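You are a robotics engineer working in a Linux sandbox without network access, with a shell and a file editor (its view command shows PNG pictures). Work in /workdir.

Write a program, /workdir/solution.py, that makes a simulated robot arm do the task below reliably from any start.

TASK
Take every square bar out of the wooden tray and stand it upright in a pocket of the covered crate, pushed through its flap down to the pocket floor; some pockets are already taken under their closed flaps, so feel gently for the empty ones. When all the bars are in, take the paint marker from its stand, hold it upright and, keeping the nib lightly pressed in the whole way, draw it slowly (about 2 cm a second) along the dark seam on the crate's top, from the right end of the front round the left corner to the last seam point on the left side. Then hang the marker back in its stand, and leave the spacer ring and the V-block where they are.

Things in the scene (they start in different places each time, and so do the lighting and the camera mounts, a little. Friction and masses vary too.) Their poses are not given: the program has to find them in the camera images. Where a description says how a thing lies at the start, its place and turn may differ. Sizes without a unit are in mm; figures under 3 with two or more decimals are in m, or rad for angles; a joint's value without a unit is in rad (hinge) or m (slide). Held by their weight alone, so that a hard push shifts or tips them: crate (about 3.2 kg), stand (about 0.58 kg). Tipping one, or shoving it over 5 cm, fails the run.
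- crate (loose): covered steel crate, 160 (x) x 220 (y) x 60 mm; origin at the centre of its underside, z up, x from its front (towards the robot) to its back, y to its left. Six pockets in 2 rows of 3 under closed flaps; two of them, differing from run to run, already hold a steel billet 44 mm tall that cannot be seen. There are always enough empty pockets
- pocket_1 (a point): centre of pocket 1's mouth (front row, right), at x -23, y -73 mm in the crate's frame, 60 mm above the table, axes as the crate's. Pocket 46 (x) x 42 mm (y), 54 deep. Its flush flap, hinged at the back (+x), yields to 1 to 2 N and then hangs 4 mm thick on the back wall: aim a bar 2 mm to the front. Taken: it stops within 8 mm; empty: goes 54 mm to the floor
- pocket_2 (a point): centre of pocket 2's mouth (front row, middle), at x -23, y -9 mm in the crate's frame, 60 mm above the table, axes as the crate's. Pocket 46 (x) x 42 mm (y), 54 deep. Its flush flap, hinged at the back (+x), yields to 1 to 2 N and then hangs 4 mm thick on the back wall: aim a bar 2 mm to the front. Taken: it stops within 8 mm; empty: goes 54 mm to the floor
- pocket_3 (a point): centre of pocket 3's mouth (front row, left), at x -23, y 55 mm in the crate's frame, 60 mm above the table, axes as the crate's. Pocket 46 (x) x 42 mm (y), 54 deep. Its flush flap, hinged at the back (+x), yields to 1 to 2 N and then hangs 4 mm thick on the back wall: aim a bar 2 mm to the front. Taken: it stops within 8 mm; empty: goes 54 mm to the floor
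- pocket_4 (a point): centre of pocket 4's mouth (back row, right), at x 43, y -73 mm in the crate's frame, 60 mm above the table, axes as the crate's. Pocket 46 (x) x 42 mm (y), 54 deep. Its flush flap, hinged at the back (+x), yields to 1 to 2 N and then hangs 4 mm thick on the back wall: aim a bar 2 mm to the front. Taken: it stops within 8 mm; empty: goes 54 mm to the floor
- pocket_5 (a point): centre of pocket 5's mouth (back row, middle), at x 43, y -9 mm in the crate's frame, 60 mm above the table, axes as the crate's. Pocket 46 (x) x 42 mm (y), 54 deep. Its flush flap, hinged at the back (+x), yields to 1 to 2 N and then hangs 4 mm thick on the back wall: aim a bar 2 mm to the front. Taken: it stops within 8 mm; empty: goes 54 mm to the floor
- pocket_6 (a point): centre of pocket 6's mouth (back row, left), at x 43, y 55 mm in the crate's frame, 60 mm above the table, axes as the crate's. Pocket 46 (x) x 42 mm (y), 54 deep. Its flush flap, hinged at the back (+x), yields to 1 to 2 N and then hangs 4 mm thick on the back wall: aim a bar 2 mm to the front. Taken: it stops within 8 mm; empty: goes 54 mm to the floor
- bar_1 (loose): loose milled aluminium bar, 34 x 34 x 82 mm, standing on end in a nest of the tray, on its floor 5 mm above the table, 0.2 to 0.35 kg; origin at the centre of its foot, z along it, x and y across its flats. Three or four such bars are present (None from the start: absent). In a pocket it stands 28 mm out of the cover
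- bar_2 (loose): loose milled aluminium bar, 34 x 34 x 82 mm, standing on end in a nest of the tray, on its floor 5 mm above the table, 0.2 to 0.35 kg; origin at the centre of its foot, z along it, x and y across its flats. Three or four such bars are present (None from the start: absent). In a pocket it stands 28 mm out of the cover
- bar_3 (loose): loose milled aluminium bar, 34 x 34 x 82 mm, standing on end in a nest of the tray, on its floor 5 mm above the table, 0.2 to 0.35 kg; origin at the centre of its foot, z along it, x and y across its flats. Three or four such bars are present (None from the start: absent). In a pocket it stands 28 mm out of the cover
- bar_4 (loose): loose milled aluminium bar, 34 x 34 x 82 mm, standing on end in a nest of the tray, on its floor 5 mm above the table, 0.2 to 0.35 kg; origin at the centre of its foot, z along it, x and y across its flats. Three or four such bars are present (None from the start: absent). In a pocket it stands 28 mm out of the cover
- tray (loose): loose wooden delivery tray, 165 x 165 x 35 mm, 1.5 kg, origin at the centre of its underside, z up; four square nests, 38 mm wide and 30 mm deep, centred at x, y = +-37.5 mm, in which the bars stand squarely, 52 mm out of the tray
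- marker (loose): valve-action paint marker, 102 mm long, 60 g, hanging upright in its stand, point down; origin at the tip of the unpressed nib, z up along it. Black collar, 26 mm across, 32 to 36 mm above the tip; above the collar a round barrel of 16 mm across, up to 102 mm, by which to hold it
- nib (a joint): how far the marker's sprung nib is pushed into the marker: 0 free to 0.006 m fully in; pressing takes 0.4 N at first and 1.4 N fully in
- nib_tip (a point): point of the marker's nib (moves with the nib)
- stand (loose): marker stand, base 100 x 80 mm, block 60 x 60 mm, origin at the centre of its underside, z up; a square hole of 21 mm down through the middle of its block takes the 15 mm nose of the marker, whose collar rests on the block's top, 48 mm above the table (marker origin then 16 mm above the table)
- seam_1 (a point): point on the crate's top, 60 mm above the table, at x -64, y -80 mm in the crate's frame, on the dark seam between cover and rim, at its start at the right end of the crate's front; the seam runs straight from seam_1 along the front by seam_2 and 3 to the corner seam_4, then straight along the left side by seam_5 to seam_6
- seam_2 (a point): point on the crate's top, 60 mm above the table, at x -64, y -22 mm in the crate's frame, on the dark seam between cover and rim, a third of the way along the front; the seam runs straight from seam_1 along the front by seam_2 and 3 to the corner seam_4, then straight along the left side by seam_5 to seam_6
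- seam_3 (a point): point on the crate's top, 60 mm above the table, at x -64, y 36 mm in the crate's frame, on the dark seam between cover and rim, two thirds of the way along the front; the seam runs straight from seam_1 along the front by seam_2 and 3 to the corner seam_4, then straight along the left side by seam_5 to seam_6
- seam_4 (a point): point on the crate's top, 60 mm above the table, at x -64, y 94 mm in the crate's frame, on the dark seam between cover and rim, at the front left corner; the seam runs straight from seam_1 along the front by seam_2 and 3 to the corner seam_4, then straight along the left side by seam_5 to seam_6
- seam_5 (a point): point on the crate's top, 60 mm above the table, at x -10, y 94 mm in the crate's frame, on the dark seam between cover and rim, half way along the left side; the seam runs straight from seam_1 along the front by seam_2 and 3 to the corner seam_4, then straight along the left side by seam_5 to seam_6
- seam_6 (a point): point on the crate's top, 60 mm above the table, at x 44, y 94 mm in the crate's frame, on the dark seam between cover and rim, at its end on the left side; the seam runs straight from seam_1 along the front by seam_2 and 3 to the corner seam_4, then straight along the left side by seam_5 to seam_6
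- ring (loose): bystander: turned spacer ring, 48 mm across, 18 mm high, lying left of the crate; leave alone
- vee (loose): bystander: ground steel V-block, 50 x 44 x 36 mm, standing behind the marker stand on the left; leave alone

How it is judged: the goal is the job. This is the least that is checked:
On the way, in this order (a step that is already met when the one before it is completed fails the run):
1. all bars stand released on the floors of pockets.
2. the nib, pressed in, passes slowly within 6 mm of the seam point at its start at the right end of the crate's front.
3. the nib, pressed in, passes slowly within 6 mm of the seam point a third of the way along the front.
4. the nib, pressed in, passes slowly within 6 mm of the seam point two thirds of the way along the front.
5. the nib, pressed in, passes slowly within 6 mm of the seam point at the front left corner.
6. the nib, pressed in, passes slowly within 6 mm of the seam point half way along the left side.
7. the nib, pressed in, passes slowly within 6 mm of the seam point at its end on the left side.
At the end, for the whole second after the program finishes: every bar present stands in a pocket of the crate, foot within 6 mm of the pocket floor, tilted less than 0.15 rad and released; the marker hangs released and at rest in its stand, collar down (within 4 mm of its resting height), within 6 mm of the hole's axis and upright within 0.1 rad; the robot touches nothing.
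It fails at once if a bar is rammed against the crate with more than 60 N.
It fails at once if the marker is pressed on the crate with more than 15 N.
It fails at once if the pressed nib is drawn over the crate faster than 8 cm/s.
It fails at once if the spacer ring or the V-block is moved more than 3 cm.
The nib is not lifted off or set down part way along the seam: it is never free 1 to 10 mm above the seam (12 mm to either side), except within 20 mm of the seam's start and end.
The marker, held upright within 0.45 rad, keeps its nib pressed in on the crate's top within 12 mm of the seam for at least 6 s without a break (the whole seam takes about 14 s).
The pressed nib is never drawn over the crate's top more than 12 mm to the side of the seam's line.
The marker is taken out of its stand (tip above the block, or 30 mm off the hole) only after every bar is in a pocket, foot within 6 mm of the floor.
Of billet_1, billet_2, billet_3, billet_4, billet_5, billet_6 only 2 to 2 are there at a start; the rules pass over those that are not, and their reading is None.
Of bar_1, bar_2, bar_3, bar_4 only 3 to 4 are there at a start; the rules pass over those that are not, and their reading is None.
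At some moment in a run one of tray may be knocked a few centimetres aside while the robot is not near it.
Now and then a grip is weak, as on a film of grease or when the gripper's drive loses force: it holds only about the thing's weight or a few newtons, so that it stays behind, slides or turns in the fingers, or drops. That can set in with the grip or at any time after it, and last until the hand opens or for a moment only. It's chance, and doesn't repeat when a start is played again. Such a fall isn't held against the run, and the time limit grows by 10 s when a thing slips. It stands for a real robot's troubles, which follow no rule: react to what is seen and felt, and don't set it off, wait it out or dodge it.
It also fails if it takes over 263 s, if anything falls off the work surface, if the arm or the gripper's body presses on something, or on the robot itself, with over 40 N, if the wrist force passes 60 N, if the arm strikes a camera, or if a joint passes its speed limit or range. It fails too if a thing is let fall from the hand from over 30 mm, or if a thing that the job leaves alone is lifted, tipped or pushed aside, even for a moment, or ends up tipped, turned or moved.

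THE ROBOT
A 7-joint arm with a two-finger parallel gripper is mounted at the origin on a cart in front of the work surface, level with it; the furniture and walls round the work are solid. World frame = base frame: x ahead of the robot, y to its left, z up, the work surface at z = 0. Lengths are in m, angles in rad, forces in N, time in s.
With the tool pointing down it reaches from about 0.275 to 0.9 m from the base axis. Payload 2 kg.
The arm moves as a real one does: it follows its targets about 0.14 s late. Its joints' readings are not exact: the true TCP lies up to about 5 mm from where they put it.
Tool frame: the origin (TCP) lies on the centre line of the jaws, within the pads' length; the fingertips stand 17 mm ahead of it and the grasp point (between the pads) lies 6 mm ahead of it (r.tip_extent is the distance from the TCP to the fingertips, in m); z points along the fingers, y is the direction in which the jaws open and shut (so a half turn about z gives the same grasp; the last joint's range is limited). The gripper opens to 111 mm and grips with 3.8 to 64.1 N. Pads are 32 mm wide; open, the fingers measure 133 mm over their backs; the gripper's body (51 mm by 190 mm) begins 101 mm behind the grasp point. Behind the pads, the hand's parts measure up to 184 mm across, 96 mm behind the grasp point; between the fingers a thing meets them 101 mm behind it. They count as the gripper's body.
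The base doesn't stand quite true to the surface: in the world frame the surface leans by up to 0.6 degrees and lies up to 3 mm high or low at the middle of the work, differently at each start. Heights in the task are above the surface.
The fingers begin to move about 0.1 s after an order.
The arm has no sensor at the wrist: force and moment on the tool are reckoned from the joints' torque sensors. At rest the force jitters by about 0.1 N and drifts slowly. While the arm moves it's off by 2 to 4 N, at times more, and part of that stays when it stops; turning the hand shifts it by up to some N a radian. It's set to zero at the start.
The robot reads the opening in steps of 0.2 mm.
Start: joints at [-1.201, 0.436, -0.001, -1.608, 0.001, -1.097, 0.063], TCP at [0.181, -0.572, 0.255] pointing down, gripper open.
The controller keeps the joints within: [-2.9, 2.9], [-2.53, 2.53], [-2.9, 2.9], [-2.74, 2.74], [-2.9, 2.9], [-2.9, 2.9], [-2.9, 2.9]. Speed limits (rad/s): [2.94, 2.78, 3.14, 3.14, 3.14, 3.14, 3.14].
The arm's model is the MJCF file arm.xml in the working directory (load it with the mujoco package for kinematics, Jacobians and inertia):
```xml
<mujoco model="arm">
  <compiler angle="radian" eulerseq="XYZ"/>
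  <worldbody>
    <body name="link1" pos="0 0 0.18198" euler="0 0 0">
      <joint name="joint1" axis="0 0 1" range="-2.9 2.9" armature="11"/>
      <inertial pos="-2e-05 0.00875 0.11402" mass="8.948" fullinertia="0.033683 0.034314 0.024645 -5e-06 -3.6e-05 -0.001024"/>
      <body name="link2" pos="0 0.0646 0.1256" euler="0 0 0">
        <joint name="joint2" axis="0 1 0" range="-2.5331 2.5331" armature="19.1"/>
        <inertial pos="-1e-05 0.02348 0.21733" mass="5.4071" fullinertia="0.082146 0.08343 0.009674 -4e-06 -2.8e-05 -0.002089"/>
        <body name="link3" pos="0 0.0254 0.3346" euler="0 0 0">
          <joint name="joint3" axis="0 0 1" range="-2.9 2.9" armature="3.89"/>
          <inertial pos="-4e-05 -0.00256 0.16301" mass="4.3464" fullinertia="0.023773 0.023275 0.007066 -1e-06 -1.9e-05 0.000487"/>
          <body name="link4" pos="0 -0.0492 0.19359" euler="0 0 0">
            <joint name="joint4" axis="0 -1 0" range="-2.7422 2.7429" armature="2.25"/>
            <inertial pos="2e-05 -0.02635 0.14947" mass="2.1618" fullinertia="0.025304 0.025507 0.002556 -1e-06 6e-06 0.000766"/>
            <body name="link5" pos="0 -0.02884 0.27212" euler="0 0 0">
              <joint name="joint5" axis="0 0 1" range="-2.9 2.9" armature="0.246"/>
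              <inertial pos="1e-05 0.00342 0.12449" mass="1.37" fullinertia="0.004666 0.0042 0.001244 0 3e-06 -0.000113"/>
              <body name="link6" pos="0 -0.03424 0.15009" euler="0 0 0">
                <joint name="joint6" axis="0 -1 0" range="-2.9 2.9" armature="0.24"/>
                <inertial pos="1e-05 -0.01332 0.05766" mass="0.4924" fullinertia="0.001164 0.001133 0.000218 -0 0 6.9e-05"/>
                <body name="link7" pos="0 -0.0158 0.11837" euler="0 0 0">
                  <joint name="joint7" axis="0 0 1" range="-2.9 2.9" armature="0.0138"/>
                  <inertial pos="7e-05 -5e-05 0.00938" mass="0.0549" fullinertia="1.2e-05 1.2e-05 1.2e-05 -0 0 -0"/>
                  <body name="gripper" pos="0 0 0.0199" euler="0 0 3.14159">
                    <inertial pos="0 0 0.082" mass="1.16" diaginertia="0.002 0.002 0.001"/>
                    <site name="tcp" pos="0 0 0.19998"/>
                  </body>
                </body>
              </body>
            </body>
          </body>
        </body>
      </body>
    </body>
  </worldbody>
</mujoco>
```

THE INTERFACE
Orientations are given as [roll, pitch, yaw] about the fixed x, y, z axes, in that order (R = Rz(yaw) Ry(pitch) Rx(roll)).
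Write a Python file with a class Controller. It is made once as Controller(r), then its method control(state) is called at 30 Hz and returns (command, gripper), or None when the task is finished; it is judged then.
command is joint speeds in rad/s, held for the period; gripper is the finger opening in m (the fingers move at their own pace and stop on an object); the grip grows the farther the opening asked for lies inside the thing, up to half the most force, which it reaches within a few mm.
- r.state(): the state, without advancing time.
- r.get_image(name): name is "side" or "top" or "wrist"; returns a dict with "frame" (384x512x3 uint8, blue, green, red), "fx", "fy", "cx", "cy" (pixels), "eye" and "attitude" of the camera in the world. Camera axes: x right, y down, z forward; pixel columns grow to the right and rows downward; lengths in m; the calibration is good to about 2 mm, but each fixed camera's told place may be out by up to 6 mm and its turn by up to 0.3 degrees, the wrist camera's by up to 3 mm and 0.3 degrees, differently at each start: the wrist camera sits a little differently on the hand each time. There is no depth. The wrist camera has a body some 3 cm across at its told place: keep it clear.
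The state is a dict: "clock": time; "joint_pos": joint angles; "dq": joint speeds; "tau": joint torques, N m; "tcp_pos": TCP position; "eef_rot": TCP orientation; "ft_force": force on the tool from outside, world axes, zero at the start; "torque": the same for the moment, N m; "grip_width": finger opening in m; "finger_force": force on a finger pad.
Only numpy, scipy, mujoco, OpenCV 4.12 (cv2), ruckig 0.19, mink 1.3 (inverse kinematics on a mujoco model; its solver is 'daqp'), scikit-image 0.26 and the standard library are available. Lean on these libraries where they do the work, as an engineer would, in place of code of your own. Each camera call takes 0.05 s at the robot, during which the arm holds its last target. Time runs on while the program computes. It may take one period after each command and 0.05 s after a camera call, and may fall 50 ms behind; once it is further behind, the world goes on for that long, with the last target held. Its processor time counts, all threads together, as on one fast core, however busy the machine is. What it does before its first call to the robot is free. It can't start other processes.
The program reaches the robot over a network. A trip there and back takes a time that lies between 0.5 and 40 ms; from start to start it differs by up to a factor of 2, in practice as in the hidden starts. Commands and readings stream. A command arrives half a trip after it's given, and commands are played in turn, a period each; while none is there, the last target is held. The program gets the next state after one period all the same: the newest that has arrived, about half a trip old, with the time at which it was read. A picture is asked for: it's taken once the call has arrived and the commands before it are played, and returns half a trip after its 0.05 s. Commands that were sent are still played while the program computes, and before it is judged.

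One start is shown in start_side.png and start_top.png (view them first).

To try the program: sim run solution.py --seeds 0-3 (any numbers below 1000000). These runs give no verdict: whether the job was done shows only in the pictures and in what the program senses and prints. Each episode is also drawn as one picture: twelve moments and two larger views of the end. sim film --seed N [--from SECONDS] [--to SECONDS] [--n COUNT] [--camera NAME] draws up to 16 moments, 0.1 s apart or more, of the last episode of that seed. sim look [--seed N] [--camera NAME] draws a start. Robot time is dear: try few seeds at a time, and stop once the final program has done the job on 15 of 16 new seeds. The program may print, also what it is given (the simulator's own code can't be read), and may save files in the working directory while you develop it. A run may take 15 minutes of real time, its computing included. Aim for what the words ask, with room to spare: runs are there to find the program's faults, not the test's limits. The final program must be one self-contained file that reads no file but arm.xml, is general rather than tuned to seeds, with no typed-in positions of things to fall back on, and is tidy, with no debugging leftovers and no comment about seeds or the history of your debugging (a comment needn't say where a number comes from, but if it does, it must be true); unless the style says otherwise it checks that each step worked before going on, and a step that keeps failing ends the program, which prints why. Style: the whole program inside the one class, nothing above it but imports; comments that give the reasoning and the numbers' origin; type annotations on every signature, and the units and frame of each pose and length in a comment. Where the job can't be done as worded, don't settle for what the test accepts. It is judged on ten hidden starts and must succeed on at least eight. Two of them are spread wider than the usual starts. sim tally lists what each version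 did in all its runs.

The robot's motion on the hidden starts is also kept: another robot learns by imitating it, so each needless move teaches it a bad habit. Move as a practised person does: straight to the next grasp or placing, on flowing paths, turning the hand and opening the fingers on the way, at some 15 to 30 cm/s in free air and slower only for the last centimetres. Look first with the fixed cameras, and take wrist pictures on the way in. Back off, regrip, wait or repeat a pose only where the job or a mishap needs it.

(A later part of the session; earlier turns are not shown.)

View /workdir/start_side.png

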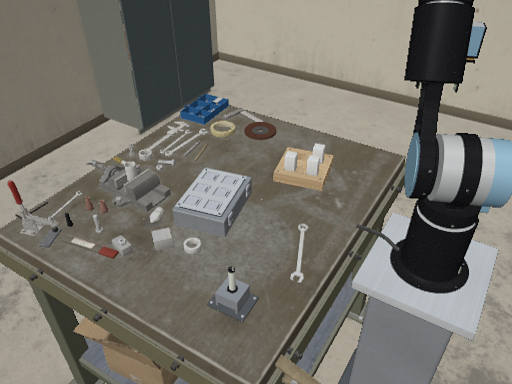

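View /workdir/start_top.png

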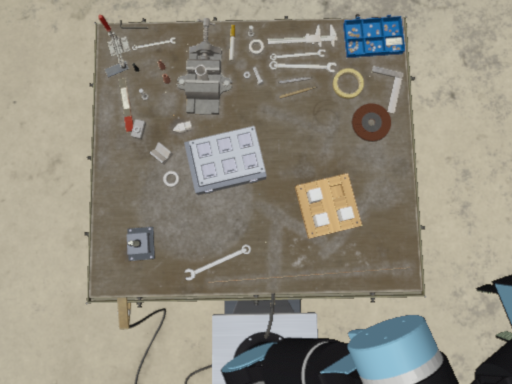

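```bash
cd /workdir && wc solution.py && sed -n 1,420p solution.py
```

```bash
cd /workdir && sed -n 420,830p solution.py
```

```bash
cd /workdir && sed -n 830,1300p solution.py; cat dev/ed.py; cat dev/run.py; cat dev/harness.py
```

```text
 1239  8866 73080 solution.py
from collections import deque
from itertools import product
from types import SimpleNamespace
from typing import Any, Generator, Optional, Sequence

import cv2
import mink
import mujoco
import numpy as np
import ruckig
from scipy import fft
from scipy.spatial.transform import Rotation


class Controller:
    """Stands the bars in the crate's empty pockets, then marks the seam with the paint marker.

    The job is one generator (_job) that sets goals and yields once per control period; Ruckig
    smooths the goals into a path and mink turns the path into joint speeds. The top camera finds
    the things roughly; wrist pictures taken on the way in place them to about a millimetre, by
    fitting their known edges; contact is felt in the vertical force.

    Units are m, rad, s and N, except where a comment says mm or pixels. A pose is a 4x4 matrix,
    in the world frame unless a comment names another. The frames are:
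      hand    at the TCP: the tool frame turned half a turn about x, so that z points up the
              fingers, y along the jaws' travel and x to the wrist camera's side
      crate   as in the task, but raised to the top of the cover
      tray    as in the task, but raised to its top
      face    at the middle of a fallen thing's upper face, z out of it, x along the thing
      bar, marker, stand   as in the task
    """

    Steps = Generator[None, None, Any]

    class Mishap(Exception):
        """A thing is not where it should be: it has to be looked for and taken again."""

    DT = 1 / 30
    TRIES = 4                   # goes at one step before the program gives up

    # Sizes from the task, m.
    TIP = 0.017                 # TCP to fingertips
    CRATE_TOP, TRAY_TOP = 0.060, 0.035      # above the table
    POCKET_DEPTH, NEST_DEPTH = 0.054, 0.030
    HANGING = 0.016             # marker's origin above the table when it hangs in the stand
    HOLE_DEPTH = 0.032          # how far the nose is then in the hole
    NIB_TRAVEL = 0.006
    SPARE = 0.014               # added to a fallen thing's width when reaching for it
    # Places (x, y), m, crate frame. The pockets' aim points lie 2 mm in front of their centres, for
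    # the hanging flap. Each pocket adjoins the one before it, so going on from a taken one never
    # crosses a placed bar.
    POCKETS = ((0.041, 0.055), (-0.025, 0.055), (-0.025, -0.009),
               (0.041, -0.009), (0.041, -0.073), (-0.025, -0.073))
    SEAM = ((-0.064, -0.080), (-0.064, 0.094), (0.044, 0.094))
    NESTS = tuple(product((-0.0375, 0.0375), repeat=2))     # (x, y), m, tray frame

    # Heights, m, world frame. The bars' tops are at 0.087 to 0.088 in the tray and in the crate.
    CARRY = 0.110               # foot of a carried thing: 2 cm over them, for a lean or a slip
    CRUISE = 0.165              # TCP of the empty hand: the whole tray fits in a wrist picture
    CLEAR = 0.110               # TCP from which the fingertips are above the bars

    # Speeds, m/s. The arm runs on for 0.14 s after a touch is felt and gives about 10 N per mm.
    FAST = 0.25
    FEEL = 0.008                # runs on about 1 mm: some 15 N, against 60 N allowed for a bar
    CREEP = 0.005               # for the nib's end stop (15 N allowed) and for the unyielding table
    DRAW = 0.02                 # from the task

    # Forces, N.
    TOUCH = 5.0                 # more than a flap (2 N) and the reading's wander on a descent (1 N)
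    NIB_TOUCH = 3.5             # more than the nib's spring (1.4 N) and that wander
    FIRM = 28.0                 # a sound grip reads 32 N, half the gripper's most

    # Kinds of edge: a thin dark line; a step with the brighter or the darker side on the left of
    # the edge's direction, as seen from above; a step either way.
    LINE, BRIGHT, DARK, ANY = 0, 1, -1, 2
    HELD_STILL = 1e-4           # m or rad: the spread given to a freedom that a fit must leave alone

    def __init__(self, r: Any) -> None:
        self.r = r
        # Computing counts as robot time. Extra threads only add to it, and so does fetching fresh
        # memory for each picture, which the allocator stops doing once it has held a large block.
        cv2.setNumThreads(1)
        for _ in range(2):
            np.ones(30_000_000, np.uint8)
        self._build_models()

        model = mujoco.MjModel.from_xml_path("arm.xml")
        self.arm = mink.Configuration(model)
        self.tool_task = mink.FrameTask("tcp", "site", 1.0, 1.0)
        # The spare freedom is spent on keeping joint 3 as it starts, which keeps the elbow up.
        self.posture_task = mink.PostureTask(model, cost=np.array([0, 0, 0.02, 0, 0, 0, 0]))
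        # Two solver steps a period at 1.1 rad/s each stay under the lowest limit, 2.78 rad/s.
        self.limits = [mink.ConfigurationLimit(model),
                       mink.VelocityLimit(model, {f"joint{k}": 1.1 for k in range(1, 8)})]

        self.state = r.state()
        self.arm.update(self.state["joint_pos"])
        self.posture_task.set_target(self.state["joint_pos"])
        # Height is planned apart from (x, y, yaw, pitch), so that rising, crossing and descending
        # can overlap into one arc. The limits, per s^2 and s^3, reach full speed in about 0.4 s.
        x, y, z = self.state["tcp_pos"]
        self.across = self._planner([x, y, self.state["eef_rot"][2], 0.0], [0.9, 0.9, 4, 3], [6, 6, 25, 20])
        self.upward = self._planner([z], [1.2], [12])
        self.opening = self.state["grip_width"]     # ordered finger opening, m
        self.forces = deque(maxlen=6)               # latest vertical forces, N, world frame

        self.told_mount = self.mount = None         # wrist camera as told and as found, hand frame
        self.crate = self.tray = self.stand = None  # poses
        self.overview = None                        # the top camera's first view
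        self.nests = []                             # nests that still hold a bar
        self.pockets = deque(self.POCKETS)          # pockets without one of our bars, next first
        self.placed = []                            # poses of the bars in the crate
        self.thing = self.held = None               # what is in the hand, and its pose, hand frame
        self.job = self._job()

    def control(self, state: dict) -> Optional[tuple[np.ndarray, float]]:
        self.state = state
        self.forces.append(state["ft_force"][2])
        try:
            # The order lies 4 mm inside the thing: fingers within half of that have lost it.
            if self.held is not None and state["grip_width"] < self.opening + 0.002:
                self.held = None
                self.job.throw(self.Mishap(f"the {self.thing.name} slipped out of the fingers"))
            else:
                next(self.job)
        except StopIteration:
            return None
        except RuntimeError as reason:
            print(f"Stopped: {reason}.")
            return None
        return self._joint_speeds(), self.opening

    # ------------------------------------------------------------------ the job

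    def _job(self) -> Steps:
        self._survey()
        for _ in range(len(self.nests)):
            yield from self._stow_bar()
        yield from self._mark_seam()
        print(f"Done: {len(self.placed)} bars stand in the crate, the seam is drawn, the marker is back.")

    def _stow_bar(self) -> Steps:
        take = self._pick_bar
        for _ in range(self.TRIES):
            try:
                yield from take()
                if self.held is not None:       # else it had dropped into a pocket by itself
                    yield from self._place_bar()
                return
            except self.Mishap as mishap:
                print(f"At {self.state['clock']:.1f} s {mishap}.")
                take = self._fetch_bar
        raise RuntimeError("a bar keeps getting away")

    def _mark_seam(self) -> Steps:
        drawn = astray = False
        for _ in range(self.TRIES):
            try:
                if astray:
                    yield from self._fetch_marker()
                    astray = False
                if not drawn:
                    yield from self._pick_marker()
                    drawn = yield from self._draw()
                    yield from self._hang_marker(self._yaw(self.crate))
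                if drawn:
                    return
            except self.Mishap as mishap:
                print(f"At {self.state['clock']:.1f} s {mishap}.")
                astray = True
        raise RuntimeError("the marker keeps getting away")

    # ------------------------------------------------------------------ bars

    def _in_nest(self, nest: Sequence[float]) -> np.ndarray:
        """Pose of the bar in a nest (m, tray frame), by the flats that need the least turning."""
        bar = self.tray @ self._pose(*nest, -self.NEST_DEPTH)
        return self._level(bar, self._nearest(self._yaw(bar), self._yaw(self.crate), np.pi / 2))

    def _over_crate(self, place: Sequence[float], held: Optional[np.ndarray] = None) -> np.ndarray:
        """Hand pose that puts the held thing, or another pose in the hand frame, upright on a place.

        The place is (x, y) in m, crate frame.
        """
        return self._level(self.crate @ self._pose(*place)) @ np.linalg.inv(self.held if held is None else held)

    def _pick_bar(self) -> Steps:
        # The bar nearest the crate goes first, so that none is carried over another.
        self.nests.sort(key=lambda nest: np.linalg.norm((self._in_nest(nest) - self.crate)[:2, 3]))
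        nest = self.nests.pop(0)
        self._climb(self.CRUISE, 0.2 if self._height() < self.CRUISE else 0.08)
        yield from self._rise_past(self.CLEAR)
        self.opening = 0.056        # 11 mm to spare each side; the 41 mm between bars takes a finger
        self._steer(self._in_nest(nest))
        yield from self._close_in(0.10)
        self._climb(0.125, 0.1)     # fingertips 2 cm over the bars, wherever the tray now is

        # The tray may have been knocked. What lies behind the hand is hidden by the gripper's
        # body, so the picture waits until the bar is no longer 2 cm behind.
        while (np.linalg.inv(self._hand()) @ self._in_nest(nest))[0, 3] < -0.02:
            yield
        self._see_tray(self._picture())
        for _ in range(2):
            self._steer(self._in_nest(nest))
            yield from self._close_in(0.008)
            view = self._picture()
            bar, share = self._fit(view, self.bar.top, self._in_nest(nest), self._upright(0.005, 0.003), 24)
            if share > 0.7:
                break
            self._see_tray(view)
        else:
            raise self.Mishap("a bar is not in its nest")
        # The bar stands squarely in its nest, so it tells where the tray is.
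        tray_yaw = self._nearest(self._yaw(bar), self._yaw(self.tray), np.pi / 2)
        self.tray = self._level(bar, tray_yaw) @ self._pose(-nest[0], -nest[1], self.NEST_DEPTH)
        yield from self._take_upright(self.bar, bar)

    def _place_bar(self) -> Steps:
        self._climb(self.CARRY - self.held[2, 3])
        # From here the foot is over the other bars before it has gone 2 cm sideways.
        yield from self._rise_past(0.055 - self.held[2, 3])
        self._steer(self._over_crate(self.pockets[0]))
        yield from self._close_in(0.12)
        view = self._picture()
        self._see_held(view)
        self._see_crate(view, 16)
        for _ in range(2 * len(self.pockets)):
            if (yield from self._try_pocket(self.pockets[0])):
                break
            self.pockets.rotate(-1)
            if np.linalg.norm(np.subtract(self.pockets[0], self.pockets[-1])) > 0.07:
                # Not an adjoining pocket (their pitch is 66 mm at most): bars may be in the way.
                self._climb(self.CARRY - self.held[2, 3])
                yield from self._rise_past(self.CARRY - 0.015 - self.held[2, 3])
        else:
            raise RuntimeError("no pocket takes the bar")
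        expected = self._hand() @ self.held
        yield from self._release(0.044)     # 5 mm each side leaves room to the next bar, 30 mm off
        view = self._picture()
        spread = (0.003, 0.002, 0.006, 0.01, 0.02, 0.05)
        fits = (self._fit(tinted, self.bar.top, expected, spread, 8) for tinted in (view, self._warm(view)))
        if not any(share > 0.55 and self._book(bar) for bar, share in fits):
            raise self.Mishap("a bar is not seen on its pocket's floor")

    def _try_pocket(self, pocket: Sequence[float]) -> Steps:
        """Feel a pocket (m, crate frame). True: the bar is in it. False: the bar is above it again."""
        self._steer(self._over_crate(pocket))
        yield from self._close_in(0.03)
        self._climb(self._over_crate(pocket)[2, 3] + 0.012, 0.12)
        yield from self._close_in(0.004)
        view = self._picture()
        self._see_held(view)
        if not self._see_crate(view, 5):
            raise RuntimeError("the wrist camera does not show the crate")
        hand = self._over_crate(pocket)
        z = hand[2, 3]                      # TCP height with the foot on the flap
        self._steer(hand)
        yield from self._sink(z + 0.001, 0.1, self.FEEL)
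        free = np.median(self.forces)
        # A taken pocket stops the bar within 8 mm; the arm trails its goal by about 1 mm.
        touch = yield from self._press([(z - 0.010, self.FEEL)], free + self.TOUCH, self.FEEL)
        before = self.held[2, 3]
        if touch is None:
            # In a weak grip the fingers would slide down a stopped bar without feeling it.
            self._see_held(self._picture())
        if touch is None and self.held[2, 3] < before + 0.003:
            # Slow again for the last 7 mm; never so far that the fingertips reach the cover.
            floor = self._over_crate(pocket)[2, 3] - self.POCKET_DEPTH
            end = max(floor - 0.006, (self.crate @ self._pose(*pocket))[2, 3] + self.TIP)
            stages = [(max(floor + 0.007, end + 0.003), 0.055), (max(floor + 0.002, end + 0.002), 0.02), (end, self.FEEL)]
            touch = yield from self._press(stages, free + self.TOUCH)
            # A bar that has slid down in the fingers, 22 mm at most, meets the floor that much sooner.
            if touch is None or touch < floor + 0.024:
                return True
        self._climb(z + 0.012)
        yield from self._rise_past(z + 0.004)
        return False

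    def _book(self, bar: np.ndarray) -> bool:
        """Count a bar (its pose) as placed if it stands on a pocket's floor."""
        foot = (np.linalg.inv(self.crate) @ bar)[:3, 3]         # m, crate frame
        for pocket in self.pockets:
            # 4 mm of play in the pocket, 6 mm allowed above its floor.
            if np.abs(foot[:2] - pocket).max() < 0.008 and abs(foot[2] + self.POCKET_DEPTH) < 0.006:
                self.pockets.remove(pocket)
                self.placed.append(bar)
                return True
        return False

    # ------------------------------------------------------------------ marker

    def _hanging(self, yaw: float) -> np.ndarray:
        """Pose of the marker in its stand. It is round, so the yaw (rad, world frame) is free."""
        return self._level(self.stand @ self._pose(z=self.HANGING), yaw)

    def _pick_marker(self) -> Steps:
        yaw = self._yaw(self.crate)         # as for drawing, so the hand need not turn in between
        self._climb(self.CRUISE + 0.01)
        yield from self._rise_past(self.CLEAR)
        self.opening = 0.044
        self._steer(self._hanging(yaw))
        yield from self._close_in(0.12)
        self._see_stand(self._picture(), 18)
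        self._steer(self._hanging(yaw))
        self._climb(0.155, 0.08)            # fingertips 2 cm over the marker's top
        yield from self._close_in(0.008)
        view = self._picture()
        if not self._see_stand(view, 8):
            raise RuntimeError("the wrist camera does not show the stand")
        marker = self._see_hanging_marker(view)
        if marker is None:
            raise self.Mishap("the marker is not in its stand")
        yield from self._take_upright(self.marker, self._level(marker, yaw))

    def _draw(self) -> Steps:
        """Draw the seam. False: the grip gave way before the start, so it has to be taken anew."""
        self._climb(self.CARRY - self.held[2, 3])
        yield from self._rise_past(0.065 - self.held[2, 3])     # the nib is out of the stand
        self._steer(self._over_crate(self.SEAM[0]))
        yield from self._close_in(0.03)
        self._climb(self._over_crate(self.SEAM[0])[2, 3] + 0.02, 0.1)
        yield from self._close_in(0.004)
        view = self._picture()
        if self._see_held(view) or self.state["finger_force"] < self.FIRM:
            print(f"At {self.state['clock']:.1f} s the grip on the marker is weak.")
            return False
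        if not self._see_crate(view, 5):
            raise RuntimeError("the wrist camera does not show the crate")
        hand = self._over_crate(self.SEAM[0])
        z = hand[2, 3]                      # TCP height with the free nib on the seam
        self._steer(hand)

        # The nib's spring is too soft to feel, but its end stop is not: touch that
        # (some 6 N), then ease off so that the nib is a little over half way in.
        yield from self._sink(z + 0.003, 0.08, 0.015)
        stages = [(z - 0.002, 0.015), (z - self.NIB_TRAVEL - 0.006, self.CREEP)]
        touch = yield from self._press(stages, np.median(self.forces) + self.NIB_TOUCH)
        if touch is None:
            print(f"At {self.state['clock']:.1f} s the nib's end stop is not felt.")
            return False
        self._climb(touch + 0.0024)
        yield from self._wait(0.2)
        # From here on the marker counts as a point: the spot on the cover under the nib, hand frame.
        nib = self._pose(*self.held[:2, 3], self.held[2, 3] + z - touch - 0.0024)

        # Neither the table nor the arm's readings are level enough for the nib's 6 mm of travel
        # over the whole seam, so the cover's height under the hand is measured again every second.
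        for corner in self.SEAM[1:]:
            tick = 0
            while tick == 0 or self.across.left > 0:
                if tick % 30 == 0:
                    view = self._picture()
                    self._see_crate(view, 3)
                    if self._see_held(view, True) or tick == 0:
                        nib[:2, 3] = self.held[:2, 3]       # it may have turned in the fingers
                        self._steer(self._over_crate(corner, nib), self.DRAW)
                here = (np.linalg.inv(self.crate) @ self._goal() @ nib)[:2, 3]      # m, crate frame
                self._climb(self._over_crate(here, nib)[2, 3], self.CREEP)
                tick += 1
                yield
        return True

    def _hang_marker(self, yaw: float) -> Steps:
        """Hang the held marker in its stand, turned to a yaw (rad, world frame), and back away."""
        # A fallen marker is held aslant, and its rings are then not seen from the front.
        aslant = self.held[2, 2] < np.cos(np.pi / 4)
        self._climb(self.CARRY + self.marker.grip)
        yield from self._rise_past(self.CARRY + self.marker.grip - 0.03)
        yield from self._turn_then_lean(self._hanging(yaw) @ np.linalg.inv(self.held))
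        for _ in range(self.TRIES):
            hand = self._hanging(yaw) @ np.linalg.inv(self.held)
            yield from self._close_in(0.03)
            self._climb(hand[2, 3] + self.HOLE_DEPTH + 0.02, 0.12)
            yield from self._close_in(0.004)
            view = self._picture()
            if not aslant:
                self._see_held(view)
            self._see_stand(view, 8)
            hand = self._hanging(yaw) @ np.linalg.inv(self.held)
            z = hand[2, 3]                  # TCP height with the collar on the block
            self._steer(hand)
            # Slow enough for the sprung nib to give if it misses, and slower still for the collar.
            yield from self._sink(z + self.HOLE_DEPTH + 0.003, 0.1, 0.02)
            stages = [(z + 0.018, 0.02), (z + 0.005, 0.04), (z - 0.005, self.FEEL)]
            touch = yield from self._press(stages, np.median(self.forces) + self.NIB_TOUCH)
            # With its tapered nose in the hole the marker finds its own seat.
            if touch is None or touch < z + 0.022:
                break
            self._climb(z + self.HOLE_DEPTH + 0.02)
            yield from self._rise_past(z + self.HOLE_DEPTH + 0.015)
        else:
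            raise RuntimeError("the marker does not go into its stand")
        yield from self._release(0.044)
        self._climb(self.CRUISE)
        yield from self._rise_past(self.CRUISE - 0.015)
        if aslant:
            self._steer(self._hanging(yaw))
        yield from self._settle()
        view = self._picture()
        self._see_stand(view, 8)
        if self._see_hanging_marker(view) is None:
            raise self.Mishap("the marker is not seen hanging in its stand")

    # ------------------------------------------------------------------ gripping

    def _take_upright(self, thing: SimpleNamespace, pose: np.ndarray) -> Steps:
        """Take a thing at a pose from above, start lifting it, and see that it comes along."""
        hand = pose @ self._pose(z=thing.grip)
        self._steer(hand)
        for _ in range(self.TRIES):
            yield from self._sink(hand[2, 3], 0.12)
            yield from self._grip(thing, thing.width, self._pose(z=-thing.grip))
            self._climb(self.CARRY + thing.grip)
            yield from self._rise_past(hand[2, 3] + 0.04)
            if not self._see_held(self._picture()) and self.state["finger_force"] > self.FIRM:
                return
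            # Still over its seat: better to put it back and grip anew than to lose it on the way.
            print(f"At {self.state['clock']:.1f} s the grip on the {thing.name} gives way.")
            z = pose[2, 3] - self.held[2, 3]
            yield from self._press([(z + 0.012, 0.04), (z - 0.001, 0.02)], np.median(self.forces) + 2 * self.TOUCH)
```

```text
            yield from self._press([(z + 0.012, 0.04), (z - 0.001, 0.02)], np.median(self.forces) + 2 * self.TOUCH)
            yield from self._release(thing.width + 0.02)
        raise RuntimeError(f"the {thing.name} keeps sliding in the fingers")

    def _grip(self, thing: SimpleNamespace, width: float, held: np.ndarray) -> Steps:
        """Close on a thing of a width (m) whose pose in the hand frame is `held`."""
        wide = self.opening
        for _ in range(self.TRIES):
            self.opening = width - 0.004    # far enough inside for the full 32 N
            for _ in range(24):             # closing takes about 0.3 s; this allows 0.8 s
                yield
                if self.state["finger_force"] > self.FIRM:
                    self.thing, self.held = thing, held
                    return
            missed = self.state["grip_width"] < width - 0.002
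            yield from self._release(wide)
            if missed:
                raise self.Mishap(f"the fingers closed without the {thing.name}")
            print(f"At {self.state['clock']:.1f} s the grip on the {thing.name} is weak.")
        raise RuntimeError("the gripper does not grip")

    def _release(self, opening: float) -> Steps:
        """Let go, opening the fingers to a width (m)."""
        self.held, self.opening = None, opening
        for _ in range(45):
            yield
            if self.state["grip_width"] > opening - 0.005:
                return
        raise RuntimeError("the fingers do not open")

    # ------------------------------------------------------------------ after a mishap

    def _fetch_bar(self) -> Steps:
        """Get a stray bar upright into the hand, unless it already stands in a pocket."""
        for _ in range(self.TRIES):
            posture, face = yield from self._find(self.bar)
            if posture.on_end and self._book(face @ posture.origin):
                return
            yield from self._take_fallen(self.bar, posture, face)
            if self.held[2, 2] > 0.9:
                self._climb(self.CARRY + self.bar.grip)
                yield from self._rise_past(self.CARRY + self.bar.grip - 0.015)
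                return
            yield from self._set_aside()
        raise RuntimeError("a fallen bar cannot be stood up")

    def _fetch_marker(self) -> Steps:
        """Get the stray marker back into its stand."""
        for _ in range(self.TRIES):
            found = yield from self._find(self.marker)
            if found is None:
                return
            yield from self._take_fallen(self.marker, *found)
            if not self._held_crosswise():
                yaw = max(self._side_yaws(self.stand[:2, 3]), key=lambda yaw: min(
                    0.03, self._room(self._hanging(yaw) @ np.linalg.inv(self.held), 0.044, False)))
                yield from self._hang_marker(yaw)
                return
            yield from self._set_aside()
        raise RuntimeError("the fallen marker cannot be stood up")

    def _find(self, thing: SimpleNamespace) -> Steps:
        """Look round the hand for a stray thing: (posture, face pose), or None if it hangs in the stand."""
        # A thing dropped on the move flies on about as far as the hand takes to stop.
        path = self.across.goal
        x, y, yaw, pitch = np.add(path.current_position, 0.2 * np.array(path.current_velocity))
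        self._steer(self._pose(x, y, pitch=pitch, yaw=yaw))
        # First from close by, then from higher up, then further back (m), where the gripper hid it.
        for height, back in ((0.19, 0.0), (0.30, 0.0), (0.30, 0.14)):
            self._climb(height)
            yield from self._rise_past(0.17)
            self.opening = 0.1              # takes the fingers out of the picture's middle
            inward = max(1 - back / np.hypot(x, y), 0.33 / np.hypot(x, y))
            self._steer(self._pose(x * inward, y * inward, yaw=np.arctan2(y, x) if back else yaw))
            yield from self._settle()
            yield from self._wait(0.3)      # for the thing to come to rest
            view = self._picture()
            if thing is self.marker and self._see_hanging_marker(view) is not None:
                return None
            found = self._see_fallen(view, thing)
            if found is not None:
                return found
        raise RuntimeError(f"the {thing.name} cannot be found")

    def _take_fallen(self, thing: SimpleNamespace, posture: SimpleNamespace, face: np.ndarray) -> Steps:
        """Grip a thing whose upper face is at a pose, after a second look from close by."""
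        hand, pose, width = self._choose_grasp(thing, face @ posture.origin)
        self.opening = width + self.SPARE
        yield from self._turn_then_lean(hand)
        yield from self._close_in(0.03)
        self._climb(max(hand[2, 3] + 0.045, 0.12), 0.12)
        yield from self._close_in(0.003)
        posture, face = self._see_fallen(self._picture(), thing) or (posture, face)
        hand, pose, width = self._choose_grasp(thing, face @ posture.origin)
        self.opening = width + self.SPARE
        self._steer(hand)
        yield from self._close_in(0.002)
        # Feeling all the way down, as there may be little room, and creeping near the hard table.
        stages = [(hand[2, 3] + 0.012, 0.025), (hand[2, 3], self.CREEP)]
        touch = yield from self._press(stages, np.median(self.forces) + self.TOUCH)
        if touch is not None:
            if touch > hand[2, 3] + 0.01:
                raise self.Mishap(f"the fingers met something on the way to the {thing.name}")
            # The fingertips are on whatever it lies on, which gives its height better than the camera.
            pose[2, 3] += touch - hand[2, 3] - 0.002
            hand[2, 3] = touch + 0.001
            self._climb(hand[2, 3])
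        yield from self._grip(thing, width, np.linalg.inv(hand) @ pose)

    def _choose_grasp(self, thing: SimpleNamespace, pose: np.ndarray) -> tuple[np.ndarray, np.ndarray, float]:
        """The best (hand pose, thing's pose, width in m) for gripping a thing at a pose.

        A thing within 45 degrees of upright is taken along its axis. One that lies is taken with the
        hand at 60 degrees to its axis: the hand then leans 30 degrees to pick it up and 60 degrees to
        stand it up, and the gripper's body stays off the table both times.
        """
        middle = pose @ self._pose(z=thing.length / 2)
        outward = np.arctan2(middle[1, 3], middle[0, 3])
        options = []
        for flip, turn in product(thing.flips, np.arange(4) * np.pi / 2):
            frame = middle @ self._pose(roll=flip) @ self._pose(yaw=turn)
            if abs(frame[2, 1]) > 0.6 or frame[2, 2] < -0.2:
                continue                    # the jaws must close about level, on the upper end
            pitch = self._pitch(frame)
            squared = self._pose(*frame[:3, 3], pitch=pitch, yaw=self._yaw(frame)) @ self._pose(z=-thing.length / 2)
            if abs(pitch) < np.pi / 4:
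                options.append((0.0, squared @ self._pose(z=thing.grip), squared, thing.width))
                continue
            for along in thing.side_grips:
                hand = squared @ self._pose(z=along, pitch=-np.clip(pitch, -np.pi / 3, np.pi / 3))
                hand[2, 3] += thing.side_lift
                off_centre = 20 * abs(along - thing.side_grips[0])
                leaning_in = -hand[:2, 2] @ middle[:2, 3] / np.linalg.norm(middle[:2, 3])
                # Leaning further towards the base would straighten the wrist. With a negative
                # pitch the camera ends up underneath the hand.
                if leaning_in < 0.2:
                    options.append((off_centre + (pitch < 0), hand, squared, thing.width))
                # Failing that, straight from above, to lay it down where it can be had.
                if abs(frame[2, 2]) < 0.2:
                    hand = self._pose(*hand[:2, 3], hand[2, 3] - 0.004, yaw=self._yaw(frame))
                    options.append((off_centre + 4, hand, squared, thing.width))
            # By its ends, if a bar lies too tight against a wall for a finger.
            if abs(frame[2, 2]) < 0.2 and thing is self.bar:
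                hand = self._pose(*frame[:2, 3], frame[2, 3] + 0.008, yaw=self._yaw(frame) + np.pi / 2)
                options.append((4.0, hand, squared, thing.length))

        best, choice = np.inf, None
        for penalty, hand, squared, width in options:
            heading = self._nearest(self._yaw(hand), outward, 2 * np.pi)
            # Raised a little, so that whatever the thing lies on is not counted as in the way.
            room = self._room(self._pose(z=0.006) @ hand, width + self.SPARE, thing is self.bar)
            # One for each mm short of 4 mm of room, and a half for each rad of turning.
            cost = penalty + 1000 * max(0.0, 0.004 - room) + 0.5 * abs(heading - self.across.goal.target_position[2])
            if room > -0.002 and abs(heading - outward) < 2.4 and cost < best:      # joint 7 ends at 2.9
                best, choice = cost, (hand, squared, width)
        if choice is None:
            raise RuntimeError(f"the {thing.name} lies so that the fingers cannot get at it")
        return choice

    def _held_crosswise(self) -> bool:
        """Whether the held thing lies square to the fingers, so that the hand cannot stand it up."""
        return self.held[2, 2] < 0.3

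    def _set_aside(self) -> Steps:
        """Put the held thing down on a bare spot: on end, or lying if it is held crosswise."""
        rest = np.eye(4)                    # its pose, in a level frame on the table turned like the hand
        if self._held_crosswise():
            rest = self._pose(z=-(self.thing.box @ self.held[2, :3]).min() - self.held[2, 3]) @ self.held
        hands = (self._pose(*spot, self._table(), yaw=yaw) @ rest @ np.linalg.inv(self.held)
                 for spot in self._bare_spots() for yaw in self._side_yaws(spot))
        hand = next((hand for hand in hands if self._room(hand, 0.1, True) > 0.025), None)
        if hand is None:
            raise RuntimeError(f"there is no bare spot on which to put the {self.thing.name}")
        self._climb(self.CARRY + self.thing.grip)
        yield from self._rise_past(self.CRUISE)
        yield from self._turn_then_lean(hand)
        yield from self._close_in(0.01)
        # The arm's readings and the table's lean leave the height some 8 mm unsure.
        yield from self._sink(hand[2, 3] + 0.025, 0.15, 0.025)
        stages = [(hand[2, 3] + 0.01, 0.025), (hand[2, 3] - 0.008, self.CREEP)]
        yield from self._press(stages, np.median(self.forces) + self.TOUCH)
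        self._climb(self.state["tcp_pos"][2] + 0.001)       # the fingertips may be on the table too
        yield from self._wait(0.2)
        yield from self._release(self.opening + 0.028)

    def _side_yaws(self, place: np.ndarray) -> list[float]:
        """World yaws (rad) at which the hand can lean far over at a place (m, world frame), nearest first.

        They lie across the line from the base: leaning along it would straighten the wrist.
        """
        yaws = np.arctan2(place[1], place[0]) + np.array([-np.pi / 2, np.pi / 2])
        return sorted(yaws, key=lambda yaw: abs(yaw - self._yaw(self._goal())))

    def _turn_then_lean(self, hand: np.ndarray) -> Steps:
        """Head for a hand pose; if it leans, turn most of the way first, to keep the wrist bent."""
        if abs(self._pitch(hand)) > 0.3:
            self._steer(self._level(hand))
            yield from self._close_in(0.08)
        self._steer(hand)

    def _bare_spots(self) -> np.ndarray:
        """Places (x, y in m, world frame) with 6 cm of bare table round them, the nearest first."""
        cell = 0.005
        x, y = np.mgrid[0.2:0.9:cell, -0.6:0.6:cell]
        plan, _ = self._plan(self.overview, np.dstack([x, y, np.full_like(x, self._table())]))
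        # The table's stains differ from its usual colour by less than 45 levels; things by more.
        bare = np.abs(plan - np.median(plan, axis=(0, 1))).max(axis=2) < 45
        room = cell * cv2.distanceTransform(bare.astype(np.uint8), cv2.DIST_L2, 5)
        good = (room > 0.06) & (np.abs(np.hypot(x, y) - 0.52) < 0.12)       # in easy reach
        spots = np.c_[x[::3, ::3][good[::3, ::3]], y[::3, ::3][good[::3, ::3]]]
        return spots[np.argsort(np.linalg.norm(spots - self.state["tcp_pos"][:2], axis=1))]

    def _room(self, hand: np.ndarray, opening: float, mind_stand: bool) -> float:
        """Least distance (m, negative inside) from the hand, at a pose and opening (m), to the things."""
        half = 500 * opening                # mm; the outline below is in mm, hand frame
        fingers = self._box(range(-16, 17, 8), (-half - 12, -half, half, half + 12), range(-17, 96, 14))
        body = self._box((-26, 26), (-95, -48, 0, 48, 95), (95, 150))
        camera = self._box((50, 80), (-20, 20), (165, 195))
        points = np.vstack([fingers, body, camera]) @ hand[:3, :3].T + hand[:3, 3]
        blocks = [(self.crate, self.crate_box), (self.tray, self.tray_box), *self._known_bars()]
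        if mind_stand:
            blocks.append((self.stand, self.stand_box))
        return self._distance(points, blocks)

    @staticmethod
    def _distance(points: np.ndarray, blocks: Sequence[tuple]) -> float:
        """Least distance (m, negative inside) from points (m, world frame) to blocks of (pose, corners)."""
        room = np.inf
        for pose, corners in blocks:
            local = (points - pose[:3, 3]) @ pose[:3, :3]
            outside = np.maximum(corners.min(axis=0) - local, local - corners.max(axis=0))
            room = min(room, outside.max(axis=1).min())
        return room

    # ------------------------------------------------------------------ finding the things

    def _survey(self) -> None:
        """Calibrate the wrist camera on the fingers and find the things with the top camera."""
        top, wrist = self._picture("top"), self._picture()
        self.overview = top
        self.told_mount = np.linalg.inv(self._hand()) @ wrist.camera
        # The camera may sit 3 mm and 0.3 degrees off; where it shows the fingertips tells how.
        spread = (0.003, 0.003, 0.002, self.HELD_STILL, self.HELD_STILL, 0.003)
        seen, share = self._fit(wrist, self.finger_edges, self._hand(), spread, 8)
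        self.mount = np.linalg.inv(seen) @ wrist.camera if share > 0.6 else self.told_mount

        def anywhere(name: str, look: tuple, height: float, yaws: np.ndarray, cell: float) -> np.ndarray:
            """Pose of a thing within the arm's reach, at a height (m, world frame) and yaws (degrees)."""
            score, pose = self._search(top, look, (0.55, 0.0, height), (0.33, 0.55), np.radians(yaws), cell)[0]
            if score < 0.4:
                raise RuntimeError(f"the top camera does not show the {name}")
            return pose

        self.tray = anywhere("tray", self.tray_look, self.TRAY_TOP, np.arange(-45, 45, 5), 0.006)
        crate = anywhere("crate", self.crate_look, self.CRATE_TOP, np.arange(-72, 73, 6), 0.007)
        self.crate, _ = self._fit(top, self.crate_edges, crate, self._upright(0.01, self.HELD_STILL), 3)
        self._hide(top.clear, top, self.crate, self.crate_box)      # its rim has the stand's colour
        stand = anywhere("stand", self.stand_look, self.stand_look_height, np.arange(-90, 90, 10), 0.005)
        self.stand = stand @ self._pose(z=-self.stand_look_height)
        top.clear[:] = 1

        for x, y in self.NESTS:
            # Where a bar's top would be, aluminium shows about as much blue as red, wood 0.6 of it.
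            pixel = self._project(top, self.tray, np.array([x, y, self.bar.length - self.NEST_DEPTH]))
            blue, _, red = cv2.getRectSubPix(top.frame, (3, 3), tuple(pixel)).mean(axis=(0, 1))
            if blue > 0.78 * red:
                self.nests.append((x, y))
        if len(self.nests) < 3:
            raise RuntimeError("the top camera shows fewer than three bars in the tray")

    def _table(self) -> float:
        """Height of the table near the crate, m, world frame."""
        return self.crate[2, 3] - self.CRATE_TOP

    def _known_bars(self) -> list[tuple[np.ndarray, np.ndarray]]:
        """(pose, corners) of the bars that stand in the crate or wait in the tray."""
        return [(bar, self.bar.box) for bar in self.placed + [self._in_nest(nest) for nest in self.nests]]

    def _in_the_way(self, view: SimpleNamespace) -> list[tuple[np.ndarray, np.ndarray]]:
        """(pose, corners) of what may hide the crate or the stand in a wrist view."""
        held = [] if self.held is None else [(view.hand @ self.held, self.thing.box)]
        return [(bar, self.bar.box) for bar in self.placed] + held

    def _see_tray(self, view: SimpleNamespace) -> None:
        yaws = self._yaw(self.tray) + np.radians(np.arange(-20, 21, 4))
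        score, tray = self._search(view, self.tray_look, self.tray[:3, 3], (0.075, 0.075), yaws, 0.004)[0]
        # A half-hidden tray is matched up to 1 cm off, and the fit to the bar reaches that far.
        if score > 0.4 and np.linalg.norm((tray - self.tray)[:2, 3]) > 0.01:
            self.tray = tray

    def _see_crate(self, view: SimpleNamespace, reach: int) -> bool:
        """Update the crate's pose, looking `reach` pixels round it and then 4 cm; True if it is seen."""
        spread, hidden = (0.01, 0.01, 0.003, 0.004, 0.004, 0.05), self._in_the_way(view)
        pose, share = self._fit(view, self.crate_edges, self.crate, spread, reach, hidden)
        if share < 0.65:
            yaws = self._yaw(self.crate) + np.radians(np.arange(-9, 10, 3))
            _, guess = self._search(view, self.crate_look, self.crate[:3, 3], (0.04, 0.04), yaws, 0.004)[0]
            pose, share = self._fit(view, self.crate_edges, guess, spread, 10, hidden)
        if share >= 0.65:
            self.crate = pose
        return share >= 0.65

    def _see_stand(self, view: SimpleNamespace, reach: int) -> bool:
        """Update the stand's pose, looking `reach` pixels round it and then 3 cm; True if it is seen."""
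        spread, hidden = self._upright(0.005, 0.002), self._in_the_way(view)
        pose, share = self._fit(view, self.stand_edges, self.stand, spread, reach, hidden)
        if share < 0.75:
            yaws = self._yaw(self.stand) + np.radians(np.arange(-15, 16, 5))
            centre = self.stand[:3, 3] + (0, 0, self.stand_look_height)
            _, guess = self._search(view, self.stand_look, centre, (0.03, 0.03), yaws, 0.002)[0]
            pose, share = self._fit(view, self.stand_edges, guess @ self._pose(z=-self.stand_look_height),
                                    spread, 12, hidden)
        if share >= 0.75:
            self.stand = pose
        return share >= 0.75

    def _see_hanging_marker(self, view: SimpleNamespace) -> Optional[np.ndarray]:
        """Pose of the marker if a wrist view from above the stand shows it hanging there."""
        grip = self._pose(z=self.marker.grip)
        spread = (0.003, 0.002, self.HELD_STILL, 0.01, 0.02, self.HELD_STILL)
        pose, share = self._fit(view, self.marker.held_edges, self._hanging(self._yaw(view.hand)) @ grip, spread, 5)
        return pose @ np.linalg.inv(grip) if share > 0.65 else None

    def _see_held(self, view: SimpleNamespace, supported: bool = False) -> bool:
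        """Update the held thing's pose in the hand; True if it has slid or turned in the fingers."""
        between_pads = SimpleNamespace(**{**vars(view), "clear": np.ones_like(view.clear)})
        grip = self._pose(z=self.thing.grip)
        # The pads leave it free to slide and to turn about the jaws' axis, nothing else. Standing
        # on something, it cannot slide down but may be dragged sideways.
        slides = (0.004, 0.0007, self.HELD_STILL) if supported else (self.thing.sideways, 0.0007, 0.008)
        spread = (*slides, self.HELD_STILL, 0.08, self.HELD_STILL)
        fits = []
        for pitch, warm in product((0.0, -0.12, 0.12, -0.25, 0.25, -0.4, 0.4), (False, True)):
            if warm and (pitch or self.thing is self.marker):
                continue
            guess = view.hand @ self._pose(pitch=pitch) @ self.held @ grip
            tinted = self._warm(between_pads) if warm else between_pads
            fits.append(self._fit(tinted, self.thing.held_edges, guess, spread, 20))
            if fits[-1][1] > 0.75:
                break
        pose, share = max(fits, key=lambda fit: fit[1])
        if share < 0.68:
            return False
        held = np.linalg.inv(view.hand) @ pose @ np.linalg.inv(grip)
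        slid = np.linalg.norm((held - self.held)[:3, 3]) > self.thing.slip
        # A bar's fit is good to 1 mm; the marker's is not better than what the grasp tells.
        if slid or self.thing is self.bar:
            self.held = held
        return slid

    def _see_fallen(self, view: SimpleNamespace,
                    thing: SimpleNamespace) -> Optional[tuple[SimpleNamespace, np.ndarray]]:
        """(posture, face pose) of a thing that stands, lies or leans on the table, tray or crate."""
        for pose, corners in self._known_bars():
            self._hide(view.clear, view, pose, corners)
        grey = view.frame.mean(axis=2)
        grey /= np.percentile(grey, 99.8)

        def patches(face: np.ndarray, points: np.ndarray) -> list[np.ndarray]:
            """The picture, as a share of its white, round those points (m, face frame) that are seen."""
            pixels = [tuple(self._project(view, face, point)) for point in points]
            return [cv2.getRectSubPix(grey, (5, 5), pixel) for pixel in pixels
                    if cv2.getRectSubPix(view.clear, (1, 1), pixel).all()]

        warm = self._warm(view)
        solids = [(self.crate, self.crate_box), (self.tray, self.tray_box)]
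        # What it may rest on: height above the table, colour, and where and how far to look (m, world frame).
        supports = ((0.0, self.table_colour, view.camera, 0.24, view),
                    (self.TRAY_TOP, self.tray_colour, self.tray, 0.1, view),
                    (self.TRAY_TOP - self.NEST_DEPTH, self.tray_colour, self.tray, 0.06, view),
                    (self.CRATE_TOP, self.cover_colour, self.crate, 0.12, warm),
                    (self.CRATE_TOP - self.POCKET_DEPTH, self.cover_colour, self.crate, 0.1, warm))
        best, found = 0.0, None
        for posture, (level, colour, around, span, tinted) in product(thing.postures, supports):
            if 0 < level < 0.01 and not posture.on_end:     # nothing lies in a nest or a pocket
                continue
            centre = (*around[:2, 3], self._table() + level + posture.height)
            look = (posture.half, colour, posture.patches)
            matches = self._search(view, look, centre, (span, span), posture.yaws, 0.003, 4)
            for (_, guess), tilt in product(matches, posture.tilts):
                # Leaning, it has one end on the support and the other raised by an unknown amount.
                leaning = guess @ self._pose(z=abs(np.sin(tilt)) * thing.length / 2, pitch=tilt + posture.tilt)
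                spread = (0.005, 0.005, 0.006, 0.02, 0.1, 0.2) if tilt else posture.spread
                face, share = self._fit(tinted, posture.edges, leaning, spread, 6)
                # Its apparent size tells its distance poorly, so it is slid along the line of sight
                # until it rests on the support.
                pose, sight = face @ posture.origin, face[:3, 3] - view.camera[:3, 3]
                gap = (thing.box @ pose[2, :3]).min() + pose[2, 3] - self._table() - level
                face[:3, 3] -= sight * gap / sight[2]
                if share < 0.6 or abs(gap) > 0.015 or self._distance(face[None, :3, 3], solids) < 0:
                    continue
                # Flaps and tools can have a like outline, but the upper face is evenly as white as
                # anything in view, and only the marker has black rings.
                whites = [patch.mean() for patch in patches(face, posture.white)]
                if len(whites) < 0.6 * len(posture.white):
                    continue
                ringed = all(patch.min() < 0.55 for patch in patches(face, posture.black))
                score = share + 2 * min(1.0, *whites) - 0.15 * (tilt != 0)      # a lean is the rarer case
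                if ringed and min(whites) > 0.9 * max(whites) and score > max(2.45, best):
                    best, found = score, (posture, face)
        return found

    # ------------------------------------------------------------------ what the things look like

    def _build_models(self) -> None:
        """Edges, boxes and looks. Arguments here are in mm, each in its own thing's frame.

        Sizes are the task's; those marked 'seen' were measured in wrist pictures. A look is
        (half size in m, surrounding colour, patches of (x0, x1, y0, y1, colour)), with colours as
        (grey, red minus blue), typical of the cameras' pictures.
        """
```

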